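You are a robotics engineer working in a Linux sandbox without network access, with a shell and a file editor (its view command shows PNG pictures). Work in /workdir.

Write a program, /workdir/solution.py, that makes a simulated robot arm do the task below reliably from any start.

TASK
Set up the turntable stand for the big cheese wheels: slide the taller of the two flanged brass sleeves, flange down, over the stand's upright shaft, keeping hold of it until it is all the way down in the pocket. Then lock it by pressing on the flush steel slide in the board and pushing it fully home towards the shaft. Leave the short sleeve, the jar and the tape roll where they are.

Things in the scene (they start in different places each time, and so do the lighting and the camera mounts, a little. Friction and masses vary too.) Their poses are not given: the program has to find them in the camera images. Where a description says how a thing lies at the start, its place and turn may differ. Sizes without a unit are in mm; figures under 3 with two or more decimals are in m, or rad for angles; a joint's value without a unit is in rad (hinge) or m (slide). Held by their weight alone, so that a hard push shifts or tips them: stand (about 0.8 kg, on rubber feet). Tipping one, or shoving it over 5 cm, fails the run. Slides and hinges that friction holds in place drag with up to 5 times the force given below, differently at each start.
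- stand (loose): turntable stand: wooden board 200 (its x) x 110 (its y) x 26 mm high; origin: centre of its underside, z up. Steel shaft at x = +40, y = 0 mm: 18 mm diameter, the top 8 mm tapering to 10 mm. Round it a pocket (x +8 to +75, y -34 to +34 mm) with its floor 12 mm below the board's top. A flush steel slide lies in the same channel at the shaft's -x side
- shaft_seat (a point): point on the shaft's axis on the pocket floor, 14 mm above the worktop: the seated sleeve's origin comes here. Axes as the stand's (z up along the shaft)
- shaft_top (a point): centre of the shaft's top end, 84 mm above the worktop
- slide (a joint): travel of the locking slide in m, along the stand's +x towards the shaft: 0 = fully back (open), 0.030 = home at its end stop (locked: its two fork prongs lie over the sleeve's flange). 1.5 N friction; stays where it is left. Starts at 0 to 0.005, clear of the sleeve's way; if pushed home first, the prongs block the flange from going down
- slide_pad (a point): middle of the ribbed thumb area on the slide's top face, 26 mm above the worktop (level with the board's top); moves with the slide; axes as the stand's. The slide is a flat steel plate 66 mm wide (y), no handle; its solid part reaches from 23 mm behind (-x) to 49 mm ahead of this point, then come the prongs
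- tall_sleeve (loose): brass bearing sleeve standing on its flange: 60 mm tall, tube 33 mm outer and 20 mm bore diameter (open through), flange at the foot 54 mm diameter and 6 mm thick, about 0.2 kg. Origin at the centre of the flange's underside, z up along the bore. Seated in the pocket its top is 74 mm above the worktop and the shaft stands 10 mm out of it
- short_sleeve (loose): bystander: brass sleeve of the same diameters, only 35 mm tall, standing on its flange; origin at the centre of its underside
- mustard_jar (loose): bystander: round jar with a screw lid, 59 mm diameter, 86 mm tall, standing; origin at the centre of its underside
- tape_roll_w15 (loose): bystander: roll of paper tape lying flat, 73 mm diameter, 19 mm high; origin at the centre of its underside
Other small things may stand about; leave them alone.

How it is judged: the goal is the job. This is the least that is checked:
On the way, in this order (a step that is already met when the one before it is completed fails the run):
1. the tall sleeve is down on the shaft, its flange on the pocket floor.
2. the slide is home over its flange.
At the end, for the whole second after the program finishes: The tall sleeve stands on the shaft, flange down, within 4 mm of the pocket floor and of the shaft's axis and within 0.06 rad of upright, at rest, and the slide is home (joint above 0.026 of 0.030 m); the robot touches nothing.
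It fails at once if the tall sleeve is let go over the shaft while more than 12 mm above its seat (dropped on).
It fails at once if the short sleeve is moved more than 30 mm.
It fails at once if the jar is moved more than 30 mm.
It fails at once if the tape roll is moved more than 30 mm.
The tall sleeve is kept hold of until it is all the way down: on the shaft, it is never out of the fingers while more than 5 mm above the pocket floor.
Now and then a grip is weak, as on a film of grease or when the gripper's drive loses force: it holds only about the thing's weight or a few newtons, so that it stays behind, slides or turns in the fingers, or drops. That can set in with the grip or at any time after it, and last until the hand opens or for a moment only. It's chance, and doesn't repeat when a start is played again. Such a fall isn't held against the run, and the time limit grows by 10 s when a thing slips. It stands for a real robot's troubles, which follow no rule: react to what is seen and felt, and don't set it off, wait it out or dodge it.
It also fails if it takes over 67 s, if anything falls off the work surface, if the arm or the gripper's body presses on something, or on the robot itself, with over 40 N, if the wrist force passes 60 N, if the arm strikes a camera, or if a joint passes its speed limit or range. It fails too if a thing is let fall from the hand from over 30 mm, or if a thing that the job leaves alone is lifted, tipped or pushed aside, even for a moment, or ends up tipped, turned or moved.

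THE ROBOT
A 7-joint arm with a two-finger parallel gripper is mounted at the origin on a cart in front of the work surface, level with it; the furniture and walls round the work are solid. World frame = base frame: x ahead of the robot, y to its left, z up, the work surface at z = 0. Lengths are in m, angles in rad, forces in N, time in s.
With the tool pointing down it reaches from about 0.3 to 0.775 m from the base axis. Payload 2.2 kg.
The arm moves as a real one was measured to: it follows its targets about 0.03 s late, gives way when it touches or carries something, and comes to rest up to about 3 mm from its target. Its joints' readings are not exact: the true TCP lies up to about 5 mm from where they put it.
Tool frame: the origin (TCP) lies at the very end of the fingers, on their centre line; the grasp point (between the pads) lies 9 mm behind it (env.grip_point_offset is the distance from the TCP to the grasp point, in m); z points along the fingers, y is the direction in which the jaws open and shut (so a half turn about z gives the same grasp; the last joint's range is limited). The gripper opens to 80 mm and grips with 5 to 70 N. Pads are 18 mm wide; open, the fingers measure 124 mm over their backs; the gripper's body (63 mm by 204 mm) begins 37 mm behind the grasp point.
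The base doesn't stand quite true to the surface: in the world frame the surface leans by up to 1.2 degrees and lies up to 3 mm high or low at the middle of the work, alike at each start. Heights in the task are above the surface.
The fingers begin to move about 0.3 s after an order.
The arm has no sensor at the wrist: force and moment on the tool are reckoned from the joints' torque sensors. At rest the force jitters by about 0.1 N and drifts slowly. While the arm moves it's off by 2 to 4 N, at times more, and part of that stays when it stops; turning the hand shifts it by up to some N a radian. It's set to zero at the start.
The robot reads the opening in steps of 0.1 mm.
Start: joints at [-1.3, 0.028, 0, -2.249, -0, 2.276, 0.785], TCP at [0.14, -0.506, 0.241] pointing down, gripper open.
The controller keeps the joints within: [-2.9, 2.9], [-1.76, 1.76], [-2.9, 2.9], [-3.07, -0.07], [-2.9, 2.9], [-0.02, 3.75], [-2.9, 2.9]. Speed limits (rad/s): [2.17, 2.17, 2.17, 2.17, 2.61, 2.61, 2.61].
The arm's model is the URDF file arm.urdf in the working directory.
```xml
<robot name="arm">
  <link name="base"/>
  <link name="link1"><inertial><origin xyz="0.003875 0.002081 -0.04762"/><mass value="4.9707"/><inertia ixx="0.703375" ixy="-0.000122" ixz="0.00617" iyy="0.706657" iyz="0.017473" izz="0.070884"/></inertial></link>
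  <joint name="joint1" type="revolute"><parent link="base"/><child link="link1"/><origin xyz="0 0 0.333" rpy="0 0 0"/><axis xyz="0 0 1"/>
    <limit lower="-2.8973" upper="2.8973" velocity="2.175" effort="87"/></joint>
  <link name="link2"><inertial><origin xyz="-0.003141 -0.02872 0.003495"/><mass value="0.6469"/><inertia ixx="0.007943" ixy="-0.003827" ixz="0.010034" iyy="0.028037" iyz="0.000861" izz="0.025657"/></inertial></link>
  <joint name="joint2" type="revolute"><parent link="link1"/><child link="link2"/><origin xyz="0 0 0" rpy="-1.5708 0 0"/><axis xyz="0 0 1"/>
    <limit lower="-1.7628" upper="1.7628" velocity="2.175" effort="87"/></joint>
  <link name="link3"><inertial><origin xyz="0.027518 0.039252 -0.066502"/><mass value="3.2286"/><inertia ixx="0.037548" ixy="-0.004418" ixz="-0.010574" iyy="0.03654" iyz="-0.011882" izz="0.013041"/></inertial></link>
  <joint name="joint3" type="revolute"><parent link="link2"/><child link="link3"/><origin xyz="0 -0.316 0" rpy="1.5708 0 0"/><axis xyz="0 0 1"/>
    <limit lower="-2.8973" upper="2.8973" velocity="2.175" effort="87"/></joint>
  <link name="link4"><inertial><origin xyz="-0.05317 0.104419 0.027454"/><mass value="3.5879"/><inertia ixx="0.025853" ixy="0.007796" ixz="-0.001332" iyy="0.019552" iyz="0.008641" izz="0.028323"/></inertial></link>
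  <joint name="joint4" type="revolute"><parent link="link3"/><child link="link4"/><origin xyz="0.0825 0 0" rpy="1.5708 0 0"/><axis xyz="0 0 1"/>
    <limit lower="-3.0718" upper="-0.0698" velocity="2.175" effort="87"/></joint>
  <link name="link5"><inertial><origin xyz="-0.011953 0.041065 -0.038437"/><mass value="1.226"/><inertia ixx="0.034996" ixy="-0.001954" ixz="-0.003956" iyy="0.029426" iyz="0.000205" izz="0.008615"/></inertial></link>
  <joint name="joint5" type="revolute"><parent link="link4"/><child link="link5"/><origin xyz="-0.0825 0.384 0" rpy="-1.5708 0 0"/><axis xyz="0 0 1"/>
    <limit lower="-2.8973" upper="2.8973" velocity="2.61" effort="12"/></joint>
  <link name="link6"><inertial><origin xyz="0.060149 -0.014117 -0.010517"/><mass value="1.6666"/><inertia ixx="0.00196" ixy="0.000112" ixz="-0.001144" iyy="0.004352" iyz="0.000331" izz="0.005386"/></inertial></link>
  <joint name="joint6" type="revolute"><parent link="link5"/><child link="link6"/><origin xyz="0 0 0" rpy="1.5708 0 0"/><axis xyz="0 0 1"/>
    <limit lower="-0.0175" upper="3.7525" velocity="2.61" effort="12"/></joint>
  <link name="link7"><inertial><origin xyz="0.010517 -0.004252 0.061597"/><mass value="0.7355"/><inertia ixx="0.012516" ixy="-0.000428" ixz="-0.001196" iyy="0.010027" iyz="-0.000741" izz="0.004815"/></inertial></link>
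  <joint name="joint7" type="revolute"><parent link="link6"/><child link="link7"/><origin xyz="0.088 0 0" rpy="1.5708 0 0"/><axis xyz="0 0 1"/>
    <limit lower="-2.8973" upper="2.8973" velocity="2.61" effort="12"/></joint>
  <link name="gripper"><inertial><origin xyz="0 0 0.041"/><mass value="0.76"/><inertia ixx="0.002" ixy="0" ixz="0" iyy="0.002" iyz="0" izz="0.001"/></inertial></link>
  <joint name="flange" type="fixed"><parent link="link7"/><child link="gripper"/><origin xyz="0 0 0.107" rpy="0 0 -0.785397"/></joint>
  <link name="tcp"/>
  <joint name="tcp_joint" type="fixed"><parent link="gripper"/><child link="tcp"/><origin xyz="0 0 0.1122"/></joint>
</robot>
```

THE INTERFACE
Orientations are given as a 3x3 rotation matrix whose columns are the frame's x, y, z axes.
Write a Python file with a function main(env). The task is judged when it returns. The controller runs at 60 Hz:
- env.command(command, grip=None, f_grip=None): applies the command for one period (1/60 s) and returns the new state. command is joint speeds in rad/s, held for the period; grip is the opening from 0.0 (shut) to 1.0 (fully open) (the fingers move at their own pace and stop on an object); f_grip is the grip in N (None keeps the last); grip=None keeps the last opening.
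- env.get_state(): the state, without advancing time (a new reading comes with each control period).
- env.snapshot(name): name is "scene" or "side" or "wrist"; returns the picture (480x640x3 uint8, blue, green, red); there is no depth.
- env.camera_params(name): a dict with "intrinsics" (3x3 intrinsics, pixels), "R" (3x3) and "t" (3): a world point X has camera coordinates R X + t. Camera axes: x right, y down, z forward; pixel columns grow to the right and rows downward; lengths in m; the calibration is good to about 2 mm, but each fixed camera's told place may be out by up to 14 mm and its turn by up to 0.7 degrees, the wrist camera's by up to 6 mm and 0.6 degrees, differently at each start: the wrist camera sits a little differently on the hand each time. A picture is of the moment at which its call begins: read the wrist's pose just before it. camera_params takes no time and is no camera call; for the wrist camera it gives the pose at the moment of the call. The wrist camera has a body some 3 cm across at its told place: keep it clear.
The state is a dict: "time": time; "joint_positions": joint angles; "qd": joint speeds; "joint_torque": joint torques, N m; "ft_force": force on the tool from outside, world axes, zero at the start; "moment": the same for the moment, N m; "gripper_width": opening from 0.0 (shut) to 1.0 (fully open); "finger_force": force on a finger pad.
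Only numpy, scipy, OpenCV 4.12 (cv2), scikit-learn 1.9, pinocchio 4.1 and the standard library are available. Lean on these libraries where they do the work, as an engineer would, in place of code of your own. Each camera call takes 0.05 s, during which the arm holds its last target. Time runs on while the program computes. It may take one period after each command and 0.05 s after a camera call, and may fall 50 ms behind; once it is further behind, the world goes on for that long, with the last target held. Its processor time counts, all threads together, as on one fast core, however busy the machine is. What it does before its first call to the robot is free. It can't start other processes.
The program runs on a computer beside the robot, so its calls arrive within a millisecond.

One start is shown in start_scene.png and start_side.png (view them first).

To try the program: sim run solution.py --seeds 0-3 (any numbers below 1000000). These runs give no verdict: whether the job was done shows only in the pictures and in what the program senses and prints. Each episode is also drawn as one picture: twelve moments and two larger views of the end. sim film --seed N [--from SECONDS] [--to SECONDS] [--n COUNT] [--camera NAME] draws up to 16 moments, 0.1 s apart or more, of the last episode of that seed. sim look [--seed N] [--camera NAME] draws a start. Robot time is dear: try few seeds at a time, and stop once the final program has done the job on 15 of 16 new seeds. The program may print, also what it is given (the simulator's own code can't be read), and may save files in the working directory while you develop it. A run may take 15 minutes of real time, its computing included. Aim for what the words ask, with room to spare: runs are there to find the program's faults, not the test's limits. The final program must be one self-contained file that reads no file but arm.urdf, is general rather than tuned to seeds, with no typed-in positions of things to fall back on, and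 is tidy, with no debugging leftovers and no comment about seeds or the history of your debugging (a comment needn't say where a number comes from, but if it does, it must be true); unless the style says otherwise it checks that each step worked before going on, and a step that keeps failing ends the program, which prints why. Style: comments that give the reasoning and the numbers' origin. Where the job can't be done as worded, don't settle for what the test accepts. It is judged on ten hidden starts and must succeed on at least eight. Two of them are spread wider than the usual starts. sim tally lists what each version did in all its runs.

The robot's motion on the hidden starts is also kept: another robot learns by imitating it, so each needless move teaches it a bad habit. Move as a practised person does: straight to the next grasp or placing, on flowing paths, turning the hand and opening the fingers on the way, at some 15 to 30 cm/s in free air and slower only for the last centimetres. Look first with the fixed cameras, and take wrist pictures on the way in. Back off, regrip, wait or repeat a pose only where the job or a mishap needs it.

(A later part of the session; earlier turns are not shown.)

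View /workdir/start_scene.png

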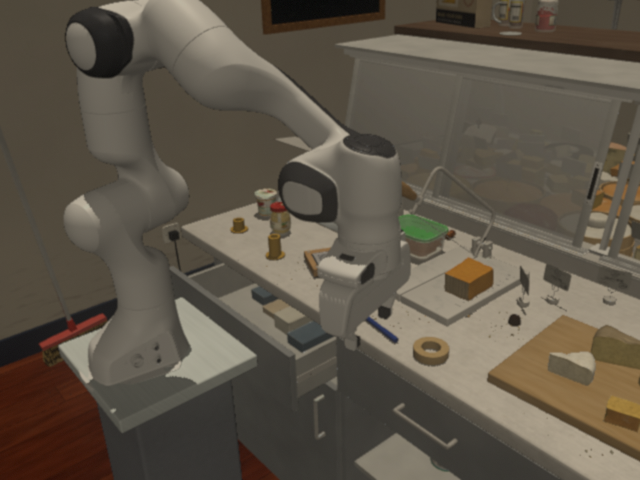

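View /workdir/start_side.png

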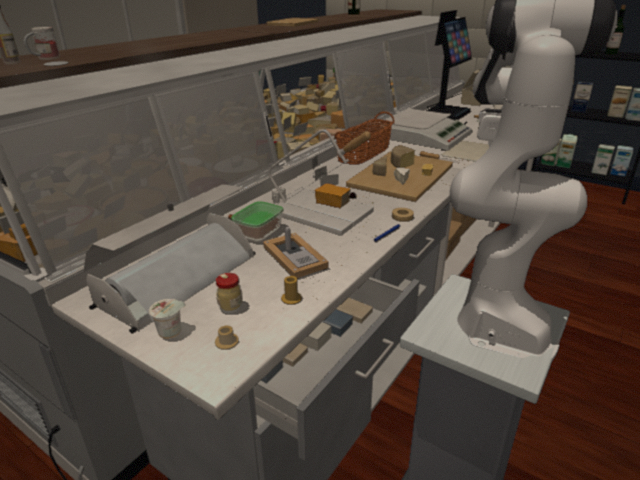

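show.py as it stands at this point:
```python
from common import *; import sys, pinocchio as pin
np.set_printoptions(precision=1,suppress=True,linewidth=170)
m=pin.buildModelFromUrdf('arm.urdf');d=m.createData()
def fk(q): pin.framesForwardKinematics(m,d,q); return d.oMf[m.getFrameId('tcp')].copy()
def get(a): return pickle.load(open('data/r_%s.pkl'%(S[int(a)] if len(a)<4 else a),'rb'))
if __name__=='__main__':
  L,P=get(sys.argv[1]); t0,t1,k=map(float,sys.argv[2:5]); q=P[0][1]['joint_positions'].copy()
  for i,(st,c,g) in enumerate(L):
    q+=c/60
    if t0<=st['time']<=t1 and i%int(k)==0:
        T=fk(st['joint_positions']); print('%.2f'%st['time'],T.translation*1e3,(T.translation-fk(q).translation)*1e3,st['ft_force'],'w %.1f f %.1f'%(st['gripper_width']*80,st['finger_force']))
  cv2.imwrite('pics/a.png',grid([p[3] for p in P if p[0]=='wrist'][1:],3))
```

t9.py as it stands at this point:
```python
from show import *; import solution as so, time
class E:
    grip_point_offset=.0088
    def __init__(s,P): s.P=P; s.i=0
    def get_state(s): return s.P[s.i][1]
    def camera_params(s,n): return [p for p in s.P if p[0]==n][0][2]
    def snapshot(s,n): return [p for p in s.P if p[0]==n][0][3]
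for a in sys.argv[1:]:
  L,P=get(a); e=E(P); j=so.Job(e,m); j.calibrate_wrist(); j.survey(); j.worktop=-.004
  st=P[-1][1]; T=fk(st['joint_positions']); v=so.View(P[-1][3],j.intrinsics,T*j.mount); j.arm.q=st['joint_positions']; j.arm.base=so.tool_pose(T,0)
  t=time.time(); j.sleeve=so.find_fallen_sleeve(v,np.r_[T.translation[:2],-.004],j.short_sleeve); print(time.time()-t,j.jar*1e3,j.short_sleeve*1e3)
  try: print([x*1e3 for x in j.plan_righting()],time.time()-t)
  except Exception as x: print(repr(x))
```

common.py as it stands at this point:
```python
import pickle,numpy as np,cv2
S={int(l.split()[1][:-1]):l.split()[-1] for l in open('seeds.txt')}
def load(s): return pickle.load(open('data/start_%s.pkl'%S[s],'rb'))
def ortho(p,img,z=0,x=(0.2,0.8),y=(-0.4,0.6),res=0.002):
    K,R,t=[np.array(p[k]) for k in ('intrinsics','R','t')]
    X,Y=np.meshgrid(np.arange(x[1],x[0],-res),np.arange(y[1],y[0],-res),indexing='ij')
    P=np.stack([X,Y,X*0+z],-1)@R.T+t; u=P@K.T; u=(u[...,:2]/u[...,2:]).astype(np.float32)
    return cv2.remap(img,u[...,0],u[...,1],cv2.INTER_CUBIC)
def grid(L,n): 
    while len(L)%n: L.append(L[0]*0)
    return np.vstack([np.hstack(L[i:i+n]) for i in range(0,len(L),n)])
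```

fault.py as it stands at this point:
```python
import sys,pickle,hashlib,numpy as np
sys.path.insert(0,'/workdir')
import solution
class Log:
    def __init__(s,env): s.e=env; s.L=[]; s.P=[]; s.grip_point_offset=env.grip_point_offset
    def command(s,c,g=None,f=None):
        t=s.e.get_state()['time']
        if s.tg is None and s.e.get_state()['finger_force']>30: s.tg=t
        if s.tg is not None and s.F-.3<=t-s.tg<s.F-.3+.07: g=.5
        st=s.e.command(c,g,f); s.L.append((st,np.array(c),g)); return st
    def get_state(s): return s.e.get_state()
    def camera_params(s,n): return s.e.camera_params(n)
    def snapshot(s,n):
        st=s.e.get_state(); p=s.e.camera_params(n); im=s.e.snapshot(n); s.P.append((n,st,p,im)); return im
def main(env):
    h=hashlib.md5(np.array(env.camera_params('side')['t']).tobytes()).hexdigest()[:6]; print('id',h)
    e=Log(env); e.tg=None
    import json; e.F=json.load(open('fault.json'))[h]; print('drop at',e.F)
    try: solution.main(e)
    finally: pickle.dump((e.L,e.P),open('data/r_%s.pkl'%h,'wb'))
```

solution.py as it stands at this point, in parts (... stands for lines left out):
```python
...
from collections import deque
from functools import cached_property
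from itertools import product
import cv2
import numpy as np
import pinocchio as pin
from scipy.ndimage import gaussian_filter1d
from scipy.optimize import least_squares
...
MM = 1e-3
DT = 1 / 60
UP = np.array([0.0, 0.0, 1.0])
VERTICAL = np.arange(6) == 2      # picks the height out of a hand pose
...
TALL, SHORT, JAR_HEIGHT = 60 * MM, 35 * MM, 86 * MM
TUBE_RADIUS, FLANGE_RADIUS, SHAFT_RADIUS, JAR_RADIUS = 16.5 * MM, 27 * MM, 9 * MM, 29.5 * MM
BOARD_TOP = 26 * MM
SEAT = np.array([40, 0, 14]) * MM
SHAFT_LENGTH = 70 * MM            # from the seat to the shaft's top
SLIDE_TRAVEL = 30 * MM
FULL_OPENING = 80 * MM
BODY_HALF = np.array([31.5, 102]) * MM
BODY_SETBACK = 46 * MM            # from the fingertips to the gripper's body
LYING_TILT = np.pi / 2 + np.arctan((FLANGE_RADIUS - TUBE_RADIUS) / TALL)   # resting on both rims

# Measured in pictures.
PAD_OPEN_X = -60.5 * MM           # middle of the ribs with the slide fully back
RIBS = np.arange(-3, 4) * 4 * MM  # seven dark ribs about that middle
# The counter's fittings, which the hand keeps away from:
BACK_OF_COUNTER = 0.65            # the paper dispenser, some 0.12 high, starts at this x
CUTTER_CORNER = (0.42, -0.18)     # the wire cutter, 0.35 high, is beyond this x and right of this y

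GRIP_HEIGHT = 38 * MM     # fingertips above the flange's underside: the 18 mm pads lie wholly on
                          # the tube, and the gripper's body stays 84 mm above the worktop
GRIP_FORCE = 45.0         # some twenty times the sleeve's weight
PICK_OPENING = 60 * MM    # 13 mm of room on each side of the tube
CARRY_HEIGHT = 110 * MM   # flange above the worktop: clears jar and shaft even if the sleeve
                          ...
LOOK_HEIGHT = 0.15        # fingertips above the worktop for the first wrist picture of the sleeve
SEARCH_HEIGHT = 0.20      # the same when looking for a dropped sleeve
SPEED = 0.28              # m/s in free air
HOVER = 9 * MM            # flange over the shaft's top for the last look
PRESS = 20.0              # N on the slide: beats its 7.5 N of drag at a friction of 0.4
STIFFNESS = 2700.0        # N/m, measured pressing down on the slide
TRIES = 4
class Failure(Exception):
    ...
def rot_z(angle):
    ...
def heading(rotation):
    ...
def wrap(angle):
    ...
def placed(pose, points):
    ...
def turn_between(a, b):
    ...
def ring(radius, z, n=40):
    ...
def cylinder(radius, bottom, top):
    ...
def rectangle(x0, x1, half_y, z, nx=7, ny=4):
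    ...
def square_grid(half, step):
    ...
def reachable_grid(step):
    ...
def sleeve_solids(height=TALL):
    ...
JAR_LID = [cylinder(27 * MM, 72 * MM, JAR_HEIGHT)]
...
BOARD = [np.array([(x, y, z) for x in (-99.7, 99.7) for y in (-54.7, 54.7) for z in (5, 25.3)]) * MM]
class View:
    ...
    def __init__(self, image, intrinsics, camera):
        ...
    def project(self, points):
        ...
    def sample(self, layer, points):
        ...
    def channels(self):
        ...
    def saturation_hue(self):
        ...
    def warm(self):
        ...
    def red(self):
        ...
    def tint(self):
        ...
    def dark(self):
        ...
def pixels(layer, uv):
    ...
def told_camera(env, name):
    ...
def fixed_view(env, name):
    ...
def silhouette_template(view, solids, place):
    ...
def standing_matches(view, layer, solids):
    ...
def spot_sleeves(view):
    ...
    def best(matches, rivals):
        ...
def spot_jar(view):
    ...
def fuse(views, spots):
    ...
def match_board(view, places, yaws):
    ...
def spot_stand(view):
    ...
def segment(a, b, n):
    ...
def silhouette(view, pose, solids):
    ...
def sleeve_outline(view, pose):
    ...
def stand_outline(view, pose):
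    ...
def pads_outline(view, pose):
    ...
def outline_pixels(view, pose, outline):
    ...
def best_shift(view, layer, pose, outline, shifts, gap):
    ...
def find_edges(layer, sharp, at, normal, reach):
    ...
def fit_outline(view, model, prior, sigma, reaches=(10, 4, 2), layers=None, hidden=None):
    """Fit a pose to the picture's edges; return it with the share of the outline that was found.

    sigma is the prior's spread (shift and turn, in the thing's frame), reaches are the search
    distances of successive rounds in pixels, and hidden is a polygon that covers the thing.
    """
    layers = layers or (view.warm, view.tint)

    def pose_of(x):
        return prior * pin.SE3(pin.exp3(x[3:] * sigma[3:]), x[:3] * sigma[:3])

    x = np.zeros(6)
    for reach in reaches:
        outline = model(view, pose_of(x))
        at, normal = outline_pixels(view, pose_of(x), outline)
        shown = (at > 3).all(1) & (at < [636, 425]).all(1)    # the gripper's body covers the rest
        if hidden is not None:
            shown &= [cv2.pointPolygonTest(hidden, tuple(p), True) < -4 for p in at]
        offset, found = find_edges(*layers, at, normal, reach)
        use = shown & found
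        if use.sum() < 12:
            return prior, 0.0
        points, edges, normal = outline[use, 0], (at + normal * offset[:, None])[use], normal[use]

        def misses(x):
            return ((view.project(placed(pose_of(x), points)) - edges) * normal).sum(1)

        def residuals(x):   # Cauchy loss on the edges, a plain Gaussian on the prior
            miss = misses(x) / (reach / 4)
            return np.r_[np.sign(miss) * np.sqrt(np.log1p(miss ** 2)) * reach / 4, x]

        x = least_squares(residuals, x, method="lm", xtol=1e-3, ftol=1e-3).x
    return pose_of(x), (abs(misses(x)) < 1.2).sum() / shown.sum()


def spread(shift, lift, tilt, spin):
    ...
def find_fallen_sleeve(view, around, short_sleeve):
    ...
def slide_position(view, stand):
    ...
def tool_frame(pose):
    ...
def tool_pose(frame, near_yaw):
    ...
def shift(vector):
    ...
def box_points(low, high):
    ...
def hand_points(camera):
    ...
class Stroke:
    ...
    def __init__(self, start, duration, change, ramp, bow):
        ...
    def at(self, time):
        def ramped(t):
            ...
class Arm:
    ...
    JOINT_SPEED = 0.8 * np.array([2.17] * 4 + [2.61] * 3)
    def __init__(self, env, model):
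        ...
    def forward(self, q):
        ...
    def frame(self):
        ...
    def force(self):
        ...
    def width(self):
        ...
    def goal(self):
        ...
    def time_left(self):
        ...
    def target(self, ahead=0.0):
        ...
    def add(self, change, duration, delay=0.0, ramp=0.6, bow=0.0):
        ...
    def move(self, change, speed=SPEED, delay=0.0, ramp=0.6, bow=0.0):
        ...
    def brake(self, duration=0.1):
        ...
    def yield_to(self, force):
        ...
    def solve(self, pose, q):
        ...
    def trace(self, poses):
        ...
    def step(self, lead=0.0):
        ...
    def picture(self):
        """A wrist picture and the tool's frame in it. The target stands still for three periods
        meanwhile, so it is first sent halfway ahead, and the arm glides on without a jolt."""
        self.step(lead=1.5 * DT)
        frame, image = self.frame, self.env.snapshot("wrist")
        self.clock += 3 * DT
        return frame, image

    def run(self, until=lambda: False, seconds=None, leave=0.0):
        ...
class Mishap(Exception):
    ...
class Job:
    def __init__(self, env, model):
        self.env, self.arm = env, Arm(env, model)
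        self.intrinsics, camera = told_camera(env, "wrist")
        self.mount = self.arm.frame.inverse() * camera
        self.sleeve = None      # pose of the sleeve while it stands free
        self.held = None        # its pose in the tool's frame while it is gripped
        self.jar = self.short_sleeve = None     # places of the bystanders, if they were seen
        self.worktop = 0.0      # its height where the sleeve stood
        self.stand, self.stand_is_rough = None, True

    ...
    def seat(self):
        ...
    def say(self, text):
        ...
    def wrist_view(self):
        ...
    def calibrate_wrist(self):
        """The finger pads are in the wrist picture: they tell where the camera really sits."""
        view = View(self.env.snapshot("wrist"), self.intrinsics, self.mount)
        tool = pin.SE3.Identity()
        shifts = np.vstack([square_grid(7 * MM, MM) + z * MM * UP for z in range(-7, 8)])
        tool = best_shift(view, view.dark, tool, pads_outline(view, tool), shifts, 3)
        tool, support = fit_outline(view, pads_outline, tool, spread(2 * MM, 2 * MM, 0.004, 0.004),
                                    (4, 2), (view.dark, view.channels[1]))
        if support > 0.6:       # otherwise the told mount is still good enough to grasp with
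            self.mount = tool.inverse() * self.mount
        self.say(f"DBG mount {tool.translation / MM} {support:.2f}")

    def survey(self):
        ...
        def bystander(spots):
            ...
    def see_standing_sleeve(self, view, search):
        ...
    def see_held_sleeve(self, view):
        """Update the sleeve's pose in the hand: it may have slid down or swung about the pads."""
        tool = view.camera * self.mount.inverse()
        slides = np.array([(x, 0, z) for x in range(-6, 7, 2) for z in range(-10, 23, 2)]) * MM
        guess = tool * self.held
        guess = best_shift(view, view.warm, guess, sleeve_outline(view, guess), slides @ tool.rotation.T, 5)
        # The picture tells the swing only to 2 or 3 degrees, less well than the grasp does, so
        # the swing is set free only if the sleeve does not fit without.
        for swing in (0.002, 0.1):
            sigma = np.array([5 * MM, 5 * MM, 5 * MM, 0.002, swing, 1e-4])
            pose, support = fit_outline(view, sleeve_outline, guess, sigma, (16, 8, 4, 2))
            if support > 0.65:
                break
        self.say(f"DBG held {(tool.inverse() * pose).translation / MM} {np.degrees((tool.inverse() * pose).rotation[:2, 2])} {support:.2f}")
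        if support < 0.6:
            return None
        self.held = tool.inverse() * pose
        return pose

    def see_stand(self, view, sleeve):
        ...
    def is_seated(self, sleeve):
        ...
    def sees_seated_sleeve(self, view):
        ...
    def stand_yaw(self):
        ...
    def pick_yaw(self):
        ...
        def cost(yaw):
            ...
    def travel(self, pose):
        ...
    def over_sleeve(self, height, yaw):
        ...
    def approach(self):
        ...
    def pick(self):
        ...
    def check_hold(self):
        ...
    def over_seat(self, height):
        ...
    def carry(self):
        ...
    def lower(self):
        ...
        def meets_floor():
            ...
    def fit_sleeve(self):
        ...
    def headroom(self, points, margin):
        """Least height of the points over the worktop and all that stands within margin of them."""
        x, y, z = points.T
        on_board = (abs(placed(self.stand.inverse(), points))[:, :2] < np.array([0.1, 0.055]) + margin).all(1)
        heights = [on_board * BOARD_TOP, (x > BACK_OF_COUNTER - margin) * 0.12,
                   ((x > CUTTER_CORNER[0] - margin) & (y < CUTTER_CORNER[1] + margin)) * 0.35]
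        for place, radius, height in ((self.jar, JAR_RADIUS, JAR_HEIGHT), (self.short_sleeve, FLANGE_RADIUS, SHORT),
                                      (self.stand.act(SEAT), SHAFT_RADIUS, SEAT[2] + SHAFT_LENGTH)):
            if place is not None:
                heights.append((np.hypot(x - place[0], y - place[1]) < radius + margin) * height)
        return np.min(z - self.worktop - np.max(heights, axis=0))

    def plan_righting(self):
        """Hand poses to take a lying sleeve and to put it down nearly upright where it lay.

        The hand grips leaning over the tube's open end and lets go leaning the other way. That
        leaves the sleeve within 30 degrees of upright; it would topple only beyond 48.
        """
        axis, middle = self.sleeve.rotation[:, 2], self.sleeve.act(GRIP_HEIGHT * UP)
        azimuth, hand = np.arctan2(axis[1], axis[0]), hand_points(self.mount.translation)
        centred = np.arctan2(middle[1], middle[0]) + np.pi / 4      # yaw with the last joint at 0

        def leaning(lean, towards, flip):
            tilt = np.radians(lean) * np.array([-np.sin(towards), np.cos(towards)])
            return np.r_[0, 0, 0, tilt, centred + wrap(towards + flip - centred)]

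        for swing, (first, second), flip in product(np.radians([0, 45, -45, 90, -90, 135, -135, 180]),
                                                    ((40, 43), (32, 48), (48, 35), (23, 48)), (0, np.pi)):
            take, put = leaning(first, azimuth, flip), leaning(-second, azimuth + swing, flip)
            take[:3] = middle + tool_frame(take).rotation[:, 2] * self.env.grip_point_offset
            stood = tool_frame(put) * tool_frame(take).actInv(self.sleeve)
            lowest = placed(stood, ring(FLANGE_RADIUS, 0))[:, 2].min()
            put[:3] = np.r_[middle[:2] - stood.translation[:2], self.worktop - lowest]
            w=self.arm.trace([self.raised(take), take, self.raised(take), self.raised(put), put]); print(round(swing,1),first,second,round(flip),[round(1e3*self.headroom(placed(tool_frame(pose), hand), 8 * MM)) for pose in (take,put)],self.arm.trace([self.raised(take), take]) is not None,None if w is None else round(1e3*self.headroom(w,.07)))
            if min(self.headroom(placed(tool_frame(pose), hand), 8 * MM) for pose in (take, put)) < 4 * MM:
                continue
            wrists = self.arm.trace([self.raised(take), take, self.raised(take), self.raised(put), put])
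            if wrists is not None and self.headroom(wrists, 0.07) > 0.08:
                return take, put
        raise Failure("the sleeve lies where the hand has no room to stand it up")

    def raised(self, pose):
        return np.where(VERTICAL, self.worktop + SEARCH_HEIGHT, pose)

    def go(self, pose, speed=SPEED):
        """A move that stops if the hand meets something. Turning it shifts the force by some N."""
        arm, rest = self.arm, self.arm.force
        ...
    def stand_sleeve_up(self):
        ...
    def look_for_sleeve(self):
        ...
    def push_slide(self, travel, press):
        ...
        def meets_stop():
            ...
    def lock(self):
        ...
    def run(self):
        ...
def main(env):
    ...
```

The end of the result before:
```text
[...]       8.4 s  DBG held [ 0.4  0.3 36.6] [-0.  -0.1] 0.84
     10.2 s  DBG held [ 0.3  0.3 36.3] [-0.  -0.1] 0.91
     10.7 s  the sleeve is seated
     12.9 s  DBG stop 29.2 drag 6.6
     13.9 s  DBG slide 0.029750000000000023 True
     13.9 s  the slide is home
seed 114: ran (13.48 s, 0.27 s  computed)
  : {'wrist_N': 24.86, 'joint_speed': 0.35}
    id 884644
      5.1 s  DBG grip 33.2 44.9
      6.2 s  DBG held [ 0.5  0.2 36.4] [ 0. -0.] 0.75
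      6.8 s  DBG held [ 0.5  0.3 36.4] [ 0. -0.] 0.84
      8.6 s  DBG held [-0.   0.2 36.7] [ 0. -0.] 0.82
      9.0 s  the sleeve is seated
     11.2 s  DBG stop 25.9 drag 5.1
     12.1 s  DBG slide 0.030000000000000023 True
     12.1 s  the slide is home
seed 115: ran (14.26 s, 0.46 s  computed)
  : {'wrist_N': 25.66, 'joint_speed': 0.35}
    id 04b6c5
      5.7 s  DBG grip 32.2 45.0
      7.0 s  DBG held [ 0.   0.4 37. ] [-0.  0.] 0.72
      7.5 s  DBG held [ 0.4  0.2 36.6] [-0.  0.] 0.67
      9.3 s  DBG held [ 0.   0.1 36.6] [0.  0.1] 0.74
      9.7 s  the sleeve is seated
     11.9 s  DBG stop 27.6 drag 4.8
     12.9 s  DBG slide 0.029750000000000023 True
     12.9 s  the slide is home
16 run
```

```bash
cd /workdir; for s in 100 112; do grep -A22 "^seed $s: ran" /tmp/o.txt; done; grep 'DBG stand' /tmp/o.txt | awk '{print $NF}' | sort | head -5;  grep 'DBG sleeve' /tmp/o.txt | awk '{print $NF}' | sort | head -5; grep 'seated support' /tmp/o.txt | awk '{print $NF}' | sort | head -3; grep 'DBG seat ' /tmp/o.txt | cut -c20- | paste - -; python -c "
from show import *
cv2.imwrite('pics/a.png',grid([get(a)[1][i][3] for a in ('c62dd4','04597a','257ece') for i in (3,4,5)],3))"
```

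View /workdir/pics/a.png

```text
seed 100: ran (14.5 s, 0.3 s of it while the program computed)
  peaks (forces smoothed over 0.04 s; joint_speed as a share of its limit): {'wrist_N': 25.18, 'joint_speed': 0.33}
  printed:
    id c62dd4
      0.0 s  DBG mount [-3.3 -0.8 -0.6] 1.00
      3.6 s  DBG sleeve [451.9 228.   -7.6] [-17.5  11.1  -7.6] 0.94
      4.2 s  DBG sleeve [451.8 225.2  -7.1] [-0.2 -2.8  0.5] 1.00
      5.3 s  DBG grip 33.5 45.1
      6.8 s  DBG held [ 1.   0.1 33.8] [0. 0.] 0.81
      6.8 s  DBG stand [576.6  -2.5  79.4] [-0.1  0.1] -0.459 0.91
      6.8 s  DBG corr [ -2.   -2.9 -18.1  -2.6  -2.5  61.4]
      7.4 s  DBG held [ 1.1  0.2 33.9] [0.1 0. ] 0.87
      7.4 s  DBG stand [575.9   0.5  81.2] [-0.2  0.2] -0.453 0.75
      7.4 s  DBG corr [-0.8  3.2  1.9 -2.2 -1.7  6.1]
      7.9 s  DBG held [ 1.   0.1 34.1] [0.1 0. ] 0.96
      7.9 s  DBG stand [576.    0.7  82. ] [-0.2  0.2] -0.455 0.81
      7.9 s  DBG corr [ 0.1  0.2  1.  -0.8 -0.2 -1.8]
      9.7 s  DBG held [ 0.8  0.  33.7] [0.1 0. ] 0.81
      9.7 s  DBG seat [ 0.6 -0.3  1.8]
     10.1 s  the sleeve is seated
     11.2 s  DBG touch [-58.2   0.1  26.1]
     12.2 s  DBG stop 24.2 drag 1.6
     13.2 s  DBG stand [575.9  -0.7  81.9] [-0.7 -0.1] -0.456 0.89
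seed 112: ran (14.47 s, 0.23 s of it while the program computed)
  peaks (forces smoothed over 0.04 s; joint_speed as a share of its limit): {'wrist_N': 25.43, 'joint_speed': 0.34}
  printed:
    id 04597a
      0.0 s  DBG mount [ 1.6  3.1 -0.8] 1.00
      3.5 s  DBG sleeve [424.9 249.7 -10.5] [ -2.4  23.6 -10.5] 0.92
      4.2 s  DBG sleeve [425.3 245.9  -7.5] [ 0.4 -3.8  3. ] 1.00
      5.2 s  DBG grip 33.6 45.1
      6.7 s  DBG held [ 0.8  0.1 33.8] [0. 0.] 0.70
      6.7 s  DBG stand [533.3  39.7  79.1] [-0.2  0.2] -0.477 0.82
      6.7 s  DBG corr [  4.7   4.2 -15.5  -3.1  -4.3  33.4]
      7.2 s  DBG held [ 0.8  0.1 33.9] [0. 0.] 0.74
      7.2 s  DBG stand [531.6  43.1  80.9] [-0.1  0.1] -0.474 0.81
      7.2 s  DBG corr [-1.7  3.4  1.8 -0.1  2.3  3.9]
      7.7 s  DBG held [ 0.7  0.1 33.9] [0.1 0.1] 0.70
      7.7 s  DBG stand [531.3  43.3  81.4] [-0.1  0.3] -0.475 0.84
      7.7 s  DBG corr [-0.2  0.3  0.5 -3.  -0.9 -1.2]
      9.5 s  DBG held [ 0.8  0.  33.6] [0.1 0.1] 0.76
      9.5 s  DBG seat [ 0.5 -0.1  1.7]
      9.9 s  the sleeve is seated
     11.0 s  DBG touch [-58.1   0.   26.1]
     12.2 s  DBG stop 28.5 drag 4.5
     13.1 s  DBG stand [531.1  42.5  81.5] [-0.7  0. ] -0.476 0.90
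0.72
0.75
0.77
0.78
0.78
0.92
0.94
0.98
0.98
1.00
0.77
0.77
0.77
at [ 0.6 -0.3  1.8]	at [-0.4  0.1  0.8]
at [ 0.8 -0.4  1.4]	at [-0.4 -0.4 -0.2]
at [ 0.4 -0.1  1.7]	at [-0.  -0.3  1. ]
at [ 0.5 -0.4  1.1]	at [-0.4 -0.4  0. ]
at [ 0.4 -0.1  1.7]	at [-0.  -0.3  0.8]
at [ 0.3 -0.4  1.6]	at [ 0.1 -0.2  0.2]
at [ 0.6 -0.4  1.5]	at [0.3 0.4 0.9]
at [-0.7 -0.2  1. ]	at [-0.6  0.2  0.1]
at [-0.1 -0.4  1.5]	at [-0.8 -0.1  0.9]
at [-0.2 -0.3  1.5]	at [ 0.2 -0.4  0.1]
at [ 0.1 -0.4  1.5]	at [ 0.1 -0.3  1.1]
at [ 0.1 -0.3  0.7]	at [0.7 0.  0.3]
at [ 0.5 -0.1  1.7]	at [0.1 0.2 0.8]
at [ 0.2 -0.4  1.5]	at [-0.  -1.   0.3]
at [-0.1 -0.2  0.9]	at [-0.1 -0.1 -0.1]
at [ 0.  -0.3  2. ]	at [-0.2  0.2  0.6]
```

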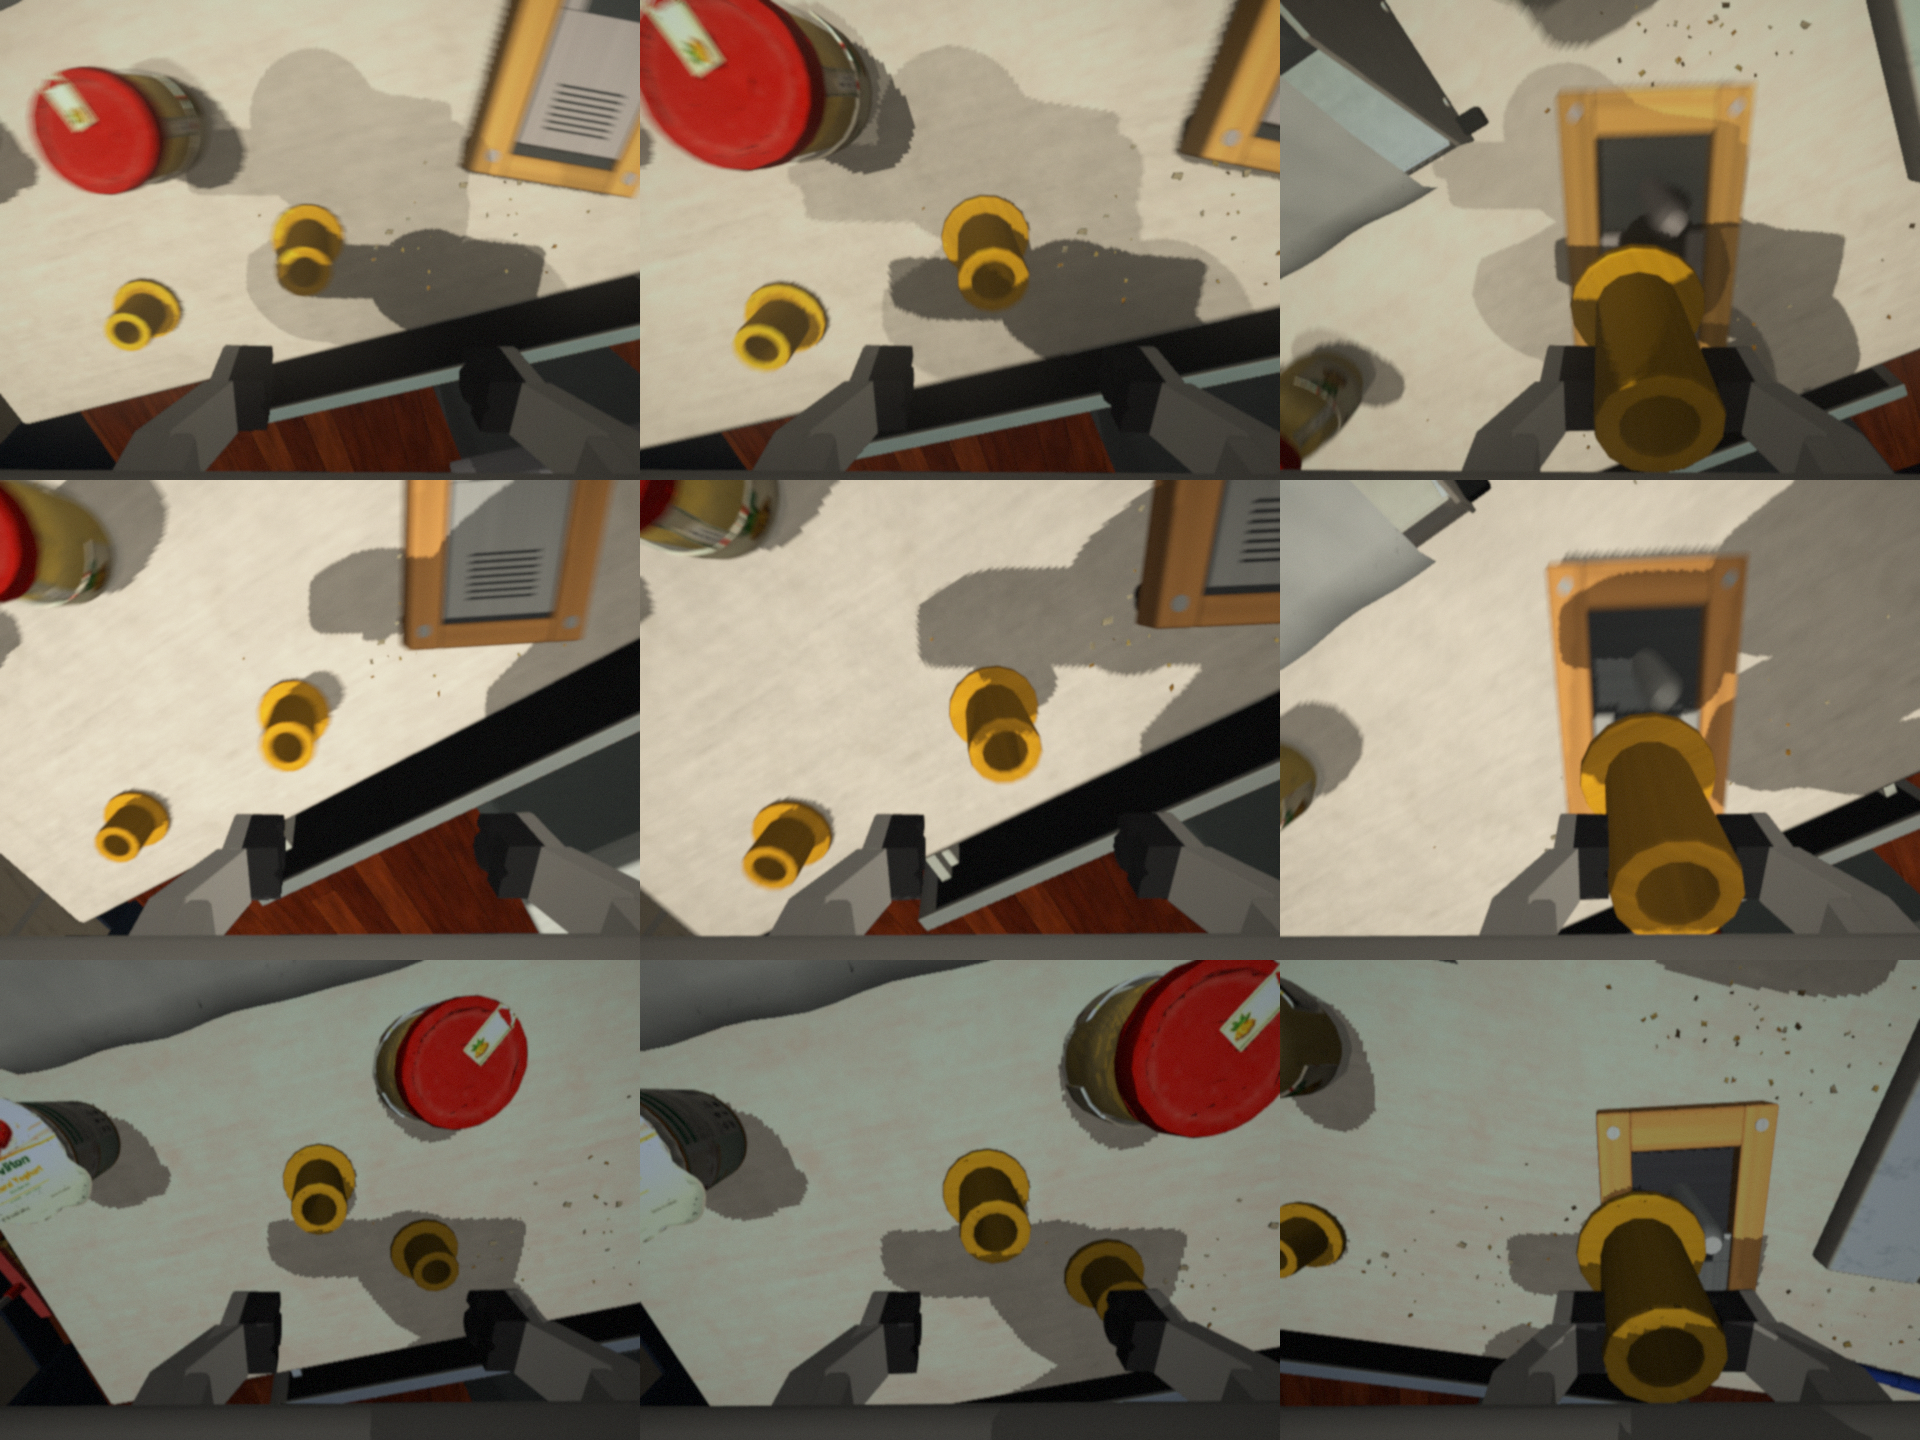

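```bash
cd /workdir; python - <<'E'
s=open('solution.py').read()
def rep(a,b):
    global s
    assert s.count(a)==1,a
    s=s.replace(a,b)
def between(a,b,new):
    global s
    i=s.index(a); j=s.index(b,i); s=s[:i]+new+s[j:]
rep("""        frame, image = self.frame, self.env.snapshot("wrist")
        self.clock += 3 * DT
        return frame, image
""","""        # Motion blur makes a picture look up to 15 ms old, depending on the start; take half.
        frame = self.forward(self.state["joint_positions"] - 0.007 * self.state["qd"])
        image = self.env.snapshot("wrist")
        self.clock += 3 * DT
        return frame, image
""")
rep("""    return pose_of(x), (abs(misses(x)) < 1.2).sum() / shown.sum()
""","""    # An edge counts if it is within the pixel noise or, close up, within the sleeve's facets.
    distance = np.linalg.norm(placed(pose_of(x), points) - view.camera.translation, axis=1)
    tolerance = np.maximum(1.2, 0.6 * MM * view.intrinsics[0, 0] / distance)
    return pose_of(x), (abs(misses(x)) < tolerance).sum() / shown.sum()
""")
rep("sigma, (16, 8, 4, 2))\n            if support > 0.65:","sigma, (16, 8, 4, 3))\n            if support > 0.65:")
rep("        if support < 0.6:\n            return None\n        self.held","        if support < 0.5:       # with the sleeve gone it is about 0.2\n            return None\n        self.held")
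rep("BACK_OF_COUNTER = 0.65            # the paper dispenser, some 0.12 high, starts at this x\n",
    "FRONT_OF_COUNTER = 0.35           # x of the worktop's edge\nBACK_OF_COUNTER = 0.65            # from this x the paper dispenser slopes up, from 0.03 to 0.13\n")
rep("# The counter's fittings, which the hand keeps away from:","# The counter and its fittings, which the hand keeps away from:")
rep("""        heights = [on_board * BOARD_TOP, (x > BACK_OF_COUNTER - margin) * 0.12,
""","""        behind = x + margin - BACK_OF_COUNTER
        heights = [on_board * BOARD_TOP, (behind > 0) * np.minimum(0.03 + 0.75 * behind, 0.13),
""")
between("    def plan_righting","    def raised",'''    def has_room(self, pose, margin):
        hand = placed(tool_frame(pose), self.hand)
        return self.headroom(hand, margin) > 4 * MM

    def free_spots(self, near):
        """Clear places along the front of the worktop, between the stand and that point."""
        spots = [np.array([FRONT_OF_COUNTER + x, y, self.worktop]) for x in (0.06, 0.09, 0.12, 0.15)
                 for y in np.linspace(self.stand.translation[1], near[1] + 0.08, 10)]
        spots = [spot for spot in spots if self.headroom(spot + ring(0.04, MM), 20 * MM) > 0]
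        return sorted(spots, key=lambda spot: np.linalg.norm(spot - near))

    def plan_righting(self):
        """Hand poses to take a lying sleeve and to put it down on a free spot.

        The hand grips leaning over the tube's open end and lets go leaning the other way. That
        leaves the sleeve within 30 degrees of upright, and it would topple only beyond 48. If
        the hand has no room to lean, the sleeve is first laid down where it has.
        """
        axis, middle = self.sleeve.rotation[:, 2], self.sleeve.act(GRIP_HEIGHT * UP)
        azimuth, spots = np.arctan2(axis[1], axis[0]), self.free_spots(middle)
        centred = np.arctan2(middle[1], middle[0]) + np.pi / 4      # yaw with the last joint at 0

        def leaning(point, lean, towards, flip):
            tilt = np.radians(lean) * np.array([-np.sin(towards), np.cos(towards)])
            pose = np.r_[point, tilt, centred + wrap(towards + flip - centred)]
            return pose + shift(tool_frame(pose).rotation[:, 2] * self.env.grip_point_offset)

        for (first, second), flip in product(((40, -43), (32, -48), (48, -35), (23, -48), (10, 10), (0, 0)), (0, np.pi)):
            take = leaning(middle, first, azimuth, flip)
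            if not self.has_room(take, 8 * MM) or self.arm.trace([self.raised(take), take]) is None:
                continue
            held = placed(tool_frame(take).actInv(self.sleeve), np.vstack(sleeve_solids()))
            for spot, swing in product(spots, np.radians([0, 45, -45, 90, -90, 135, -135, 180])):
                put = leaning(spot, second, azimuth + swing, flip)
                put[2] += self.worktop - placed(tool_frame(put), held)[:, 2].min()
                again = [leaning(spot + 20 * MM * UP, 40, azimuth + swing, flip)] * (second >= 0)
                if all(self.has_room(pose, 20 * MM) for pose in [put] + again):
                    wrists = self.arm.trace([self.raised(take), take, self.raised(take), self.raised(put), put] + again)
                    if wrists is not None and self.headroom(wrists, 0.07) > 0.08:
                        return take, put
        raise Failure("the sleeve lies where the hand has no room to take it")

''')
rep("        self.say(f\"DBG mount","        self.hand = hand_points(self.mount.translation)\n        self.say(f\"DBG mount")
rep("        self.sleeve = None      # pose","        self.hand = None        # points that fill the hand, for checking room\n        self.sleeve = None      # pose")
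open('solution.py','w').write(s)
E
python t9.py 2 4 6; python -c "
from common import *; import json
json.dump({S[k]:v for k,v in {4:1.5,6:1.35,7:2.3,13:1.9,16:1.25,17:1.1,18:1.3,19:1.5}.items()},open('fault.json','w'))"
sim run fault.py --seeds 4,6,7,13,16,17 > /tmp/o.txt;  grep -vE 'printed|DBG (mount|sleeve|stand|corr|touch|seat )' /tmp/o.txt | sed 's/peaks (forces.*limit)//; s/of it while the program//'
```

```text
  0.0 s  DBG mount [-4.1  0.6  0.6] 1.00
DBG fallen [ 55.  21.  22.  32. 100.  38.  29.  18.  24.  11.  16.  46.  51.  19.   9.  14.  27.] [493.2 287.2  24.9] [ 36.5  91.3 -18.3]
1.0761935710906982 [577.  275.9   0. ] [475.  271.9   0. ]
Failure('the sleeve lies where the hand has no room to take it')
  0.0 s  DBG mount [1.6 0.  5. ] 1.00
DBG fallen [25. 30. 24. 22. 28. 22. 20. 44. 43. 39. 16. 19. 18. 13. 17. 95. 34.] [558.1 182.1  25. ] [ 79.1 -58.4 -18.4]
1.182948350906372 [568.7 350.3   0. ] [478.7 240.3   0. ]
Failure('the sleeve lies where the hand has no room to take it')
  0.0 s  DBG mount [ 0.8  1.8 -3.9] 1.00
DBG fallen [ 27.  77.  14.  20.  18.  19.  18.  27.  46.  32.  18.  19.  29.  17.  18.  36. 100.] [527.3 228.8  25.3] [ 91.3 -37.3 -16.6]
1.1102149486541748 [602. 340.   0.] [498. 392.   0.]
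Failure('the sleeve lies where the hand has no room to take it')
seed 4: ran (11.28 s, 1.05 s  computed)
  : {'wrist_N': 4.74, 'joint_speed': 0.38}
    id 28c1fd
    drop at 1.5
      6.3 s  DBG grip 32.2 45.0
      8.0 s  the sleeve slipped out of the fingers
    DBG fallen [22. 32. 25. 25. 22. 22. 28. 44. 41. 22. 25. 22. 18. 15. 88. 96. 92.] [568.7 182.3  24. ] [ 73.3 -65.5 -18.3]
    DBG fallen [25. 36. 32. 26. 26. 25. 24. 42. 42.  9. 29. 25. 22. 16. 93. 93. 92.] [568.7 182.1  23.2] [ 73.6 -65.3 -18. ]
      9.7 s  the sleeve lies on its side; standing it up
    Stopped: the sleeve lies where the hand has no room to take it
seed 6: ran (10.54 s, 1.18 s  computed)
  : {'wrist_N': 3.83, 'joint_speed': 0.33}
    id b66d75
    drop at 1.35
      5.4 s  DBG grip 33.3 45.2
      6.8 s  DBG held [ 1.1  0.2 37.4] [0. 0.] 0.75
      7.0 s  the sleeve slipped out of the fingers
      7.9 s  DBG seated support 0.00
    DBG fallen [27. 41. 12. 10. 15. 36. 86. 47. 22. 26. 21. 19. 18. 24. 37. 28. 29.] [633.7 170.6  24.1] [-43.1  88.5 -17.6]
      8.7 s  DBG seated support 0.00
    DBG fallen [31. 40. 15. 10. 14. 37. 87. 33. 23. 18. 19. 18. 22. 24. 35. 25. 32.] [633.8 170.5  24.3] [-43.2  88.5 -17.6]
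      8.7 s  the sleeve lies on its side; standing it up
    Stopped: the sleeve lies where the hand has no room to take it
seed 7: ran (16.32 s, 2.8 s  computed)
  : {'wrist_N': 4.63, 'joint_speed': 0.37}
    id 9aeea7
    drop at 2.3
      6.4 s  DBG grip 32.6 45.0
      8.7 s  DBG held [ 1.4  0.1 37.7] [ 0. -0.] 0.96
      8.9 s  the sleeve slipped out of the fingers
      9.9 s  DBG seated support 0.00
    DBG fallen [28. 33. 27. 25. 21. 36. 30. 24. 27. 27. 28. 23. 31. 44. 42. 24. 43.] [540.8  91.4  21. ] [ -0.4 -98.5 -17.1]
     10.3 s  DBG seated support 0.00
    DBG fallen [30. 36. 26. 20. 21. 37. 39. 29. 28. 32. 24. 24. 21. 34. 30. 25. 43.] [559.5  50.6  22. ] [ 95.8 -23.1 -16.9]
     10.9 s  DBG seated support 0.00
    DBG fallen [26. 33. 30. 18. 36. 36. 32. 27. 28. 28. 26. 24. 21. 41. 28. 21. 44.] [559.5  50.7  22. ] [ 95.8 -23.3 -16.8]
     11.6 s  DBG seated support 0.00
    DBG fallen [22. 39. 24. 21. 19. 34. 28. 24. 28. 37. 25. 24. 27. 37. 32. 24. 46.] [559.5  50.9  20.4] [ 95.9 -22.8 -17. ]
     12.2 s  DBG seated support 0.00
    DBG fallen [22. 33. 30. 21. 20. 33. 34. 25. 28. 32. 29. 29. 21. 44. 27. 21. 46.] [559.5  50.8  21.2] [ 95.8 -23.2 -17. ]
     12.9 s  DBG seated support 0.00
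    DBG fallen [30. 37. 27. 20. 20. 34. 34. 29. 30. 29. 29. 26. 18. 43. 23. 21. 43.] [559.5  50.8  21.2] [ 95.8 -23.  -16.9]
     13.6 s  DBG seated support 0.00
    DBG fallen [22. 33. 27. 18. 19. 30. 30. 29. 27. 29. 13. 24. 18. 44. 20. 24. 46.] [559.5  50.7  21.9] [ 95.8 -23.1 -16.9]
     14.2 s  DBG seated support 0.00
    DBG fallen [22. 37. 30. 24. 24. 33. 37. 24. 28. 32. 26. 27. 28. 41. 20. 29. 49.] [559.5  50.9  21.1] [ 95.8 -23.1 -16.9]
    Stopped: the dropped sleeve is not to be seen at rest on the worktop or on its seat
seed 13: ran (16.11 s, 2.92 s  computed)
  : {'wrist_N': 5.32, 'joint_speed': 0.42}
    id 8d9157
    drop at 1.9
      6.3 s  DBG grip 33.3 45.2
      8.4 s  the sleeve slipped out of the fingers
      9.3 s  DBG seated support 0.00
    DBG fallen [30. 21. 32. 44. 24. 21. 19. 29. 28. 29. 46. 48. 26. 14. 20. 32. 30.] [533.  103.   24.8] [-76.  -62.8 -16.8]
     10.0 s  DBG seated support 0.00
    DBG fallen [27. 18. 34. 44. 18. 20. 20. 24. 34. 29. 45. 53. 29. 28. 25. 36. 29.] [533.3 102.5  25.2] [-76.9 -61.6 -16.9]
     10.9 s  DBG seated support 0.00
    DBG fallen [27. 18. 31. 44. 24. 18. 24. 28. 29. 32. 48. 53. 26. 28. 23. 39. 30.] [533.  102.9  25. ] [-75.8 -63.1 -16.9]
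     11.5 s  DBG seated support 0.00
    DBG fallen [27. 18. 31. 46. 24. 25. 24. 26. 28. 31. 41. 47. 28. 28. 19. 39. 30.] [532.7 103.2  24.6] [-75.5 -63.4 -16.9]
     12.4 s  DBG seated support 0.00
    DBG fallen [27. 18. 34. 39. 21. 30. 21. 28. 31. 29. 45. 53. 29. 28. 25. 37. 28.] [533.1 102.7  24.7] [-76.3 -62.4 -16.9]
     13.0 s  DBG seated support 0.00
    DBG fallen [27. 21. 37. 44. 32. 20. 20. 28. 28. 26. 48. 47. 26. 30. 19. 36. 29.] [533.3 101.8  24.8] [-81.9 -55.  -16.7]
     13.7 s  DBG seated support 0.00
    DBG fallen [27. 18. 34. 45. 25. 21. 21. 25. 30. 31. 48. 48. 28. 25. 23. 37. 29.] [532.8 102.1  24.4] [-81.5 -55.5 -16.7]
     14.3 s  DBG seated support 0.00
    DBG fallen [30. 19. 32. 45. 31. 30. 19. 28. 31. 29. 50. 52. 34. 28. 27. 37. 29.] [533.  102.8  24.7] [-76.4 -62.3 -16.9]
    Stopped: the dropped sleeve is not to be seen at rest on the worktop or on its seat
seed 16: ran (10.33 s, 0.73 s  computed)
  : {'wrist_N': 4.52, 'joint_speed': 0.35}
    id 676ac3
    drop at 1.25
      5.9 s  DBG grip 33.5 45.1
      7.4 s  the sleeve slipped out of the fingers
      8.3 s  DBG seated support 0.10
    DBG fallen [18. 19. 24. 30.  9. 20. 41. 43. 21. 31. 21. 21. 14. 22. 86. 79. 23.] [592.2 124.4  23.9] [ 36.4 -91.4 -17.9]
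      8.8 s  DBG seated support 0.00
    DBG fallen [20. 39. 21. 18. 12. 25. 42. 42. 13. 32. 21. 17. 15. 22. 86. 84. 23.] [592.4 124.7  24.4] [ 36.1 -91.5 -18. ]
      8.8 s  the sleeve lies on its side; standing it up
    Stopped: the sleeve lies where the hand has no room to take it
seed 17: ran (9.72 s, 0.67 s  computed)
  : {'wrist_N': 4.38, 'joint_speed': 0.38}
    id a4c2bc
    drop at 1.1
      5.0 s  DBG grip 33.1 40.3
      6.3 s  the sleeve slipped out of the fingers
      7.3 s  DBG seated support 0.00
    DBG fallen [27. 20. 25. 26. 27. 17. 41. 42. 12. 26.  0. 29. 16.  9. 91. 80. 25.] [587.   88.5  25.2] [ 60.8 -77.8 -15.8]
      7.8 s  DBG seated support 0.00
    DBG fallen [17. 24. 24. 26. 18. 46. 42. 46. 13. 13. 27. 29. 11.  8. 80. 77. 14.] [590.6  91.8  24.5] [ 58.3 -79.5 -16.5]
      8.3 s  DBG seated support 0.00
    DBG fallen [17. 18. 24. 27. 12. 46. 45. 46. 13. 29. 27. 29. 12. 33. 80. 79. 14.] [591.   92.2  24.4] [ 58.1 -79.7 -16.6]
      8.3 s  the sleeve lies on its side; standing it up
    Stopped: the sleeve lies where the hand has no room to take it
seed 4 drawn, picture: /workdir/pics/film_77_4.png
seed 6 drawn, picture: /workdir/pics/film_77_6.png
seed 7 drawn, picture: /workdir/pics/film_77_7.png
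seed 13 drawn, picture: /workdir/pics/film_77_13.png
seed 16 drawn, picture: /workdir/pics/film_77_16.png
seed 17 drawn, picture: /workdir/pics/film_77_17.png
6 run
```

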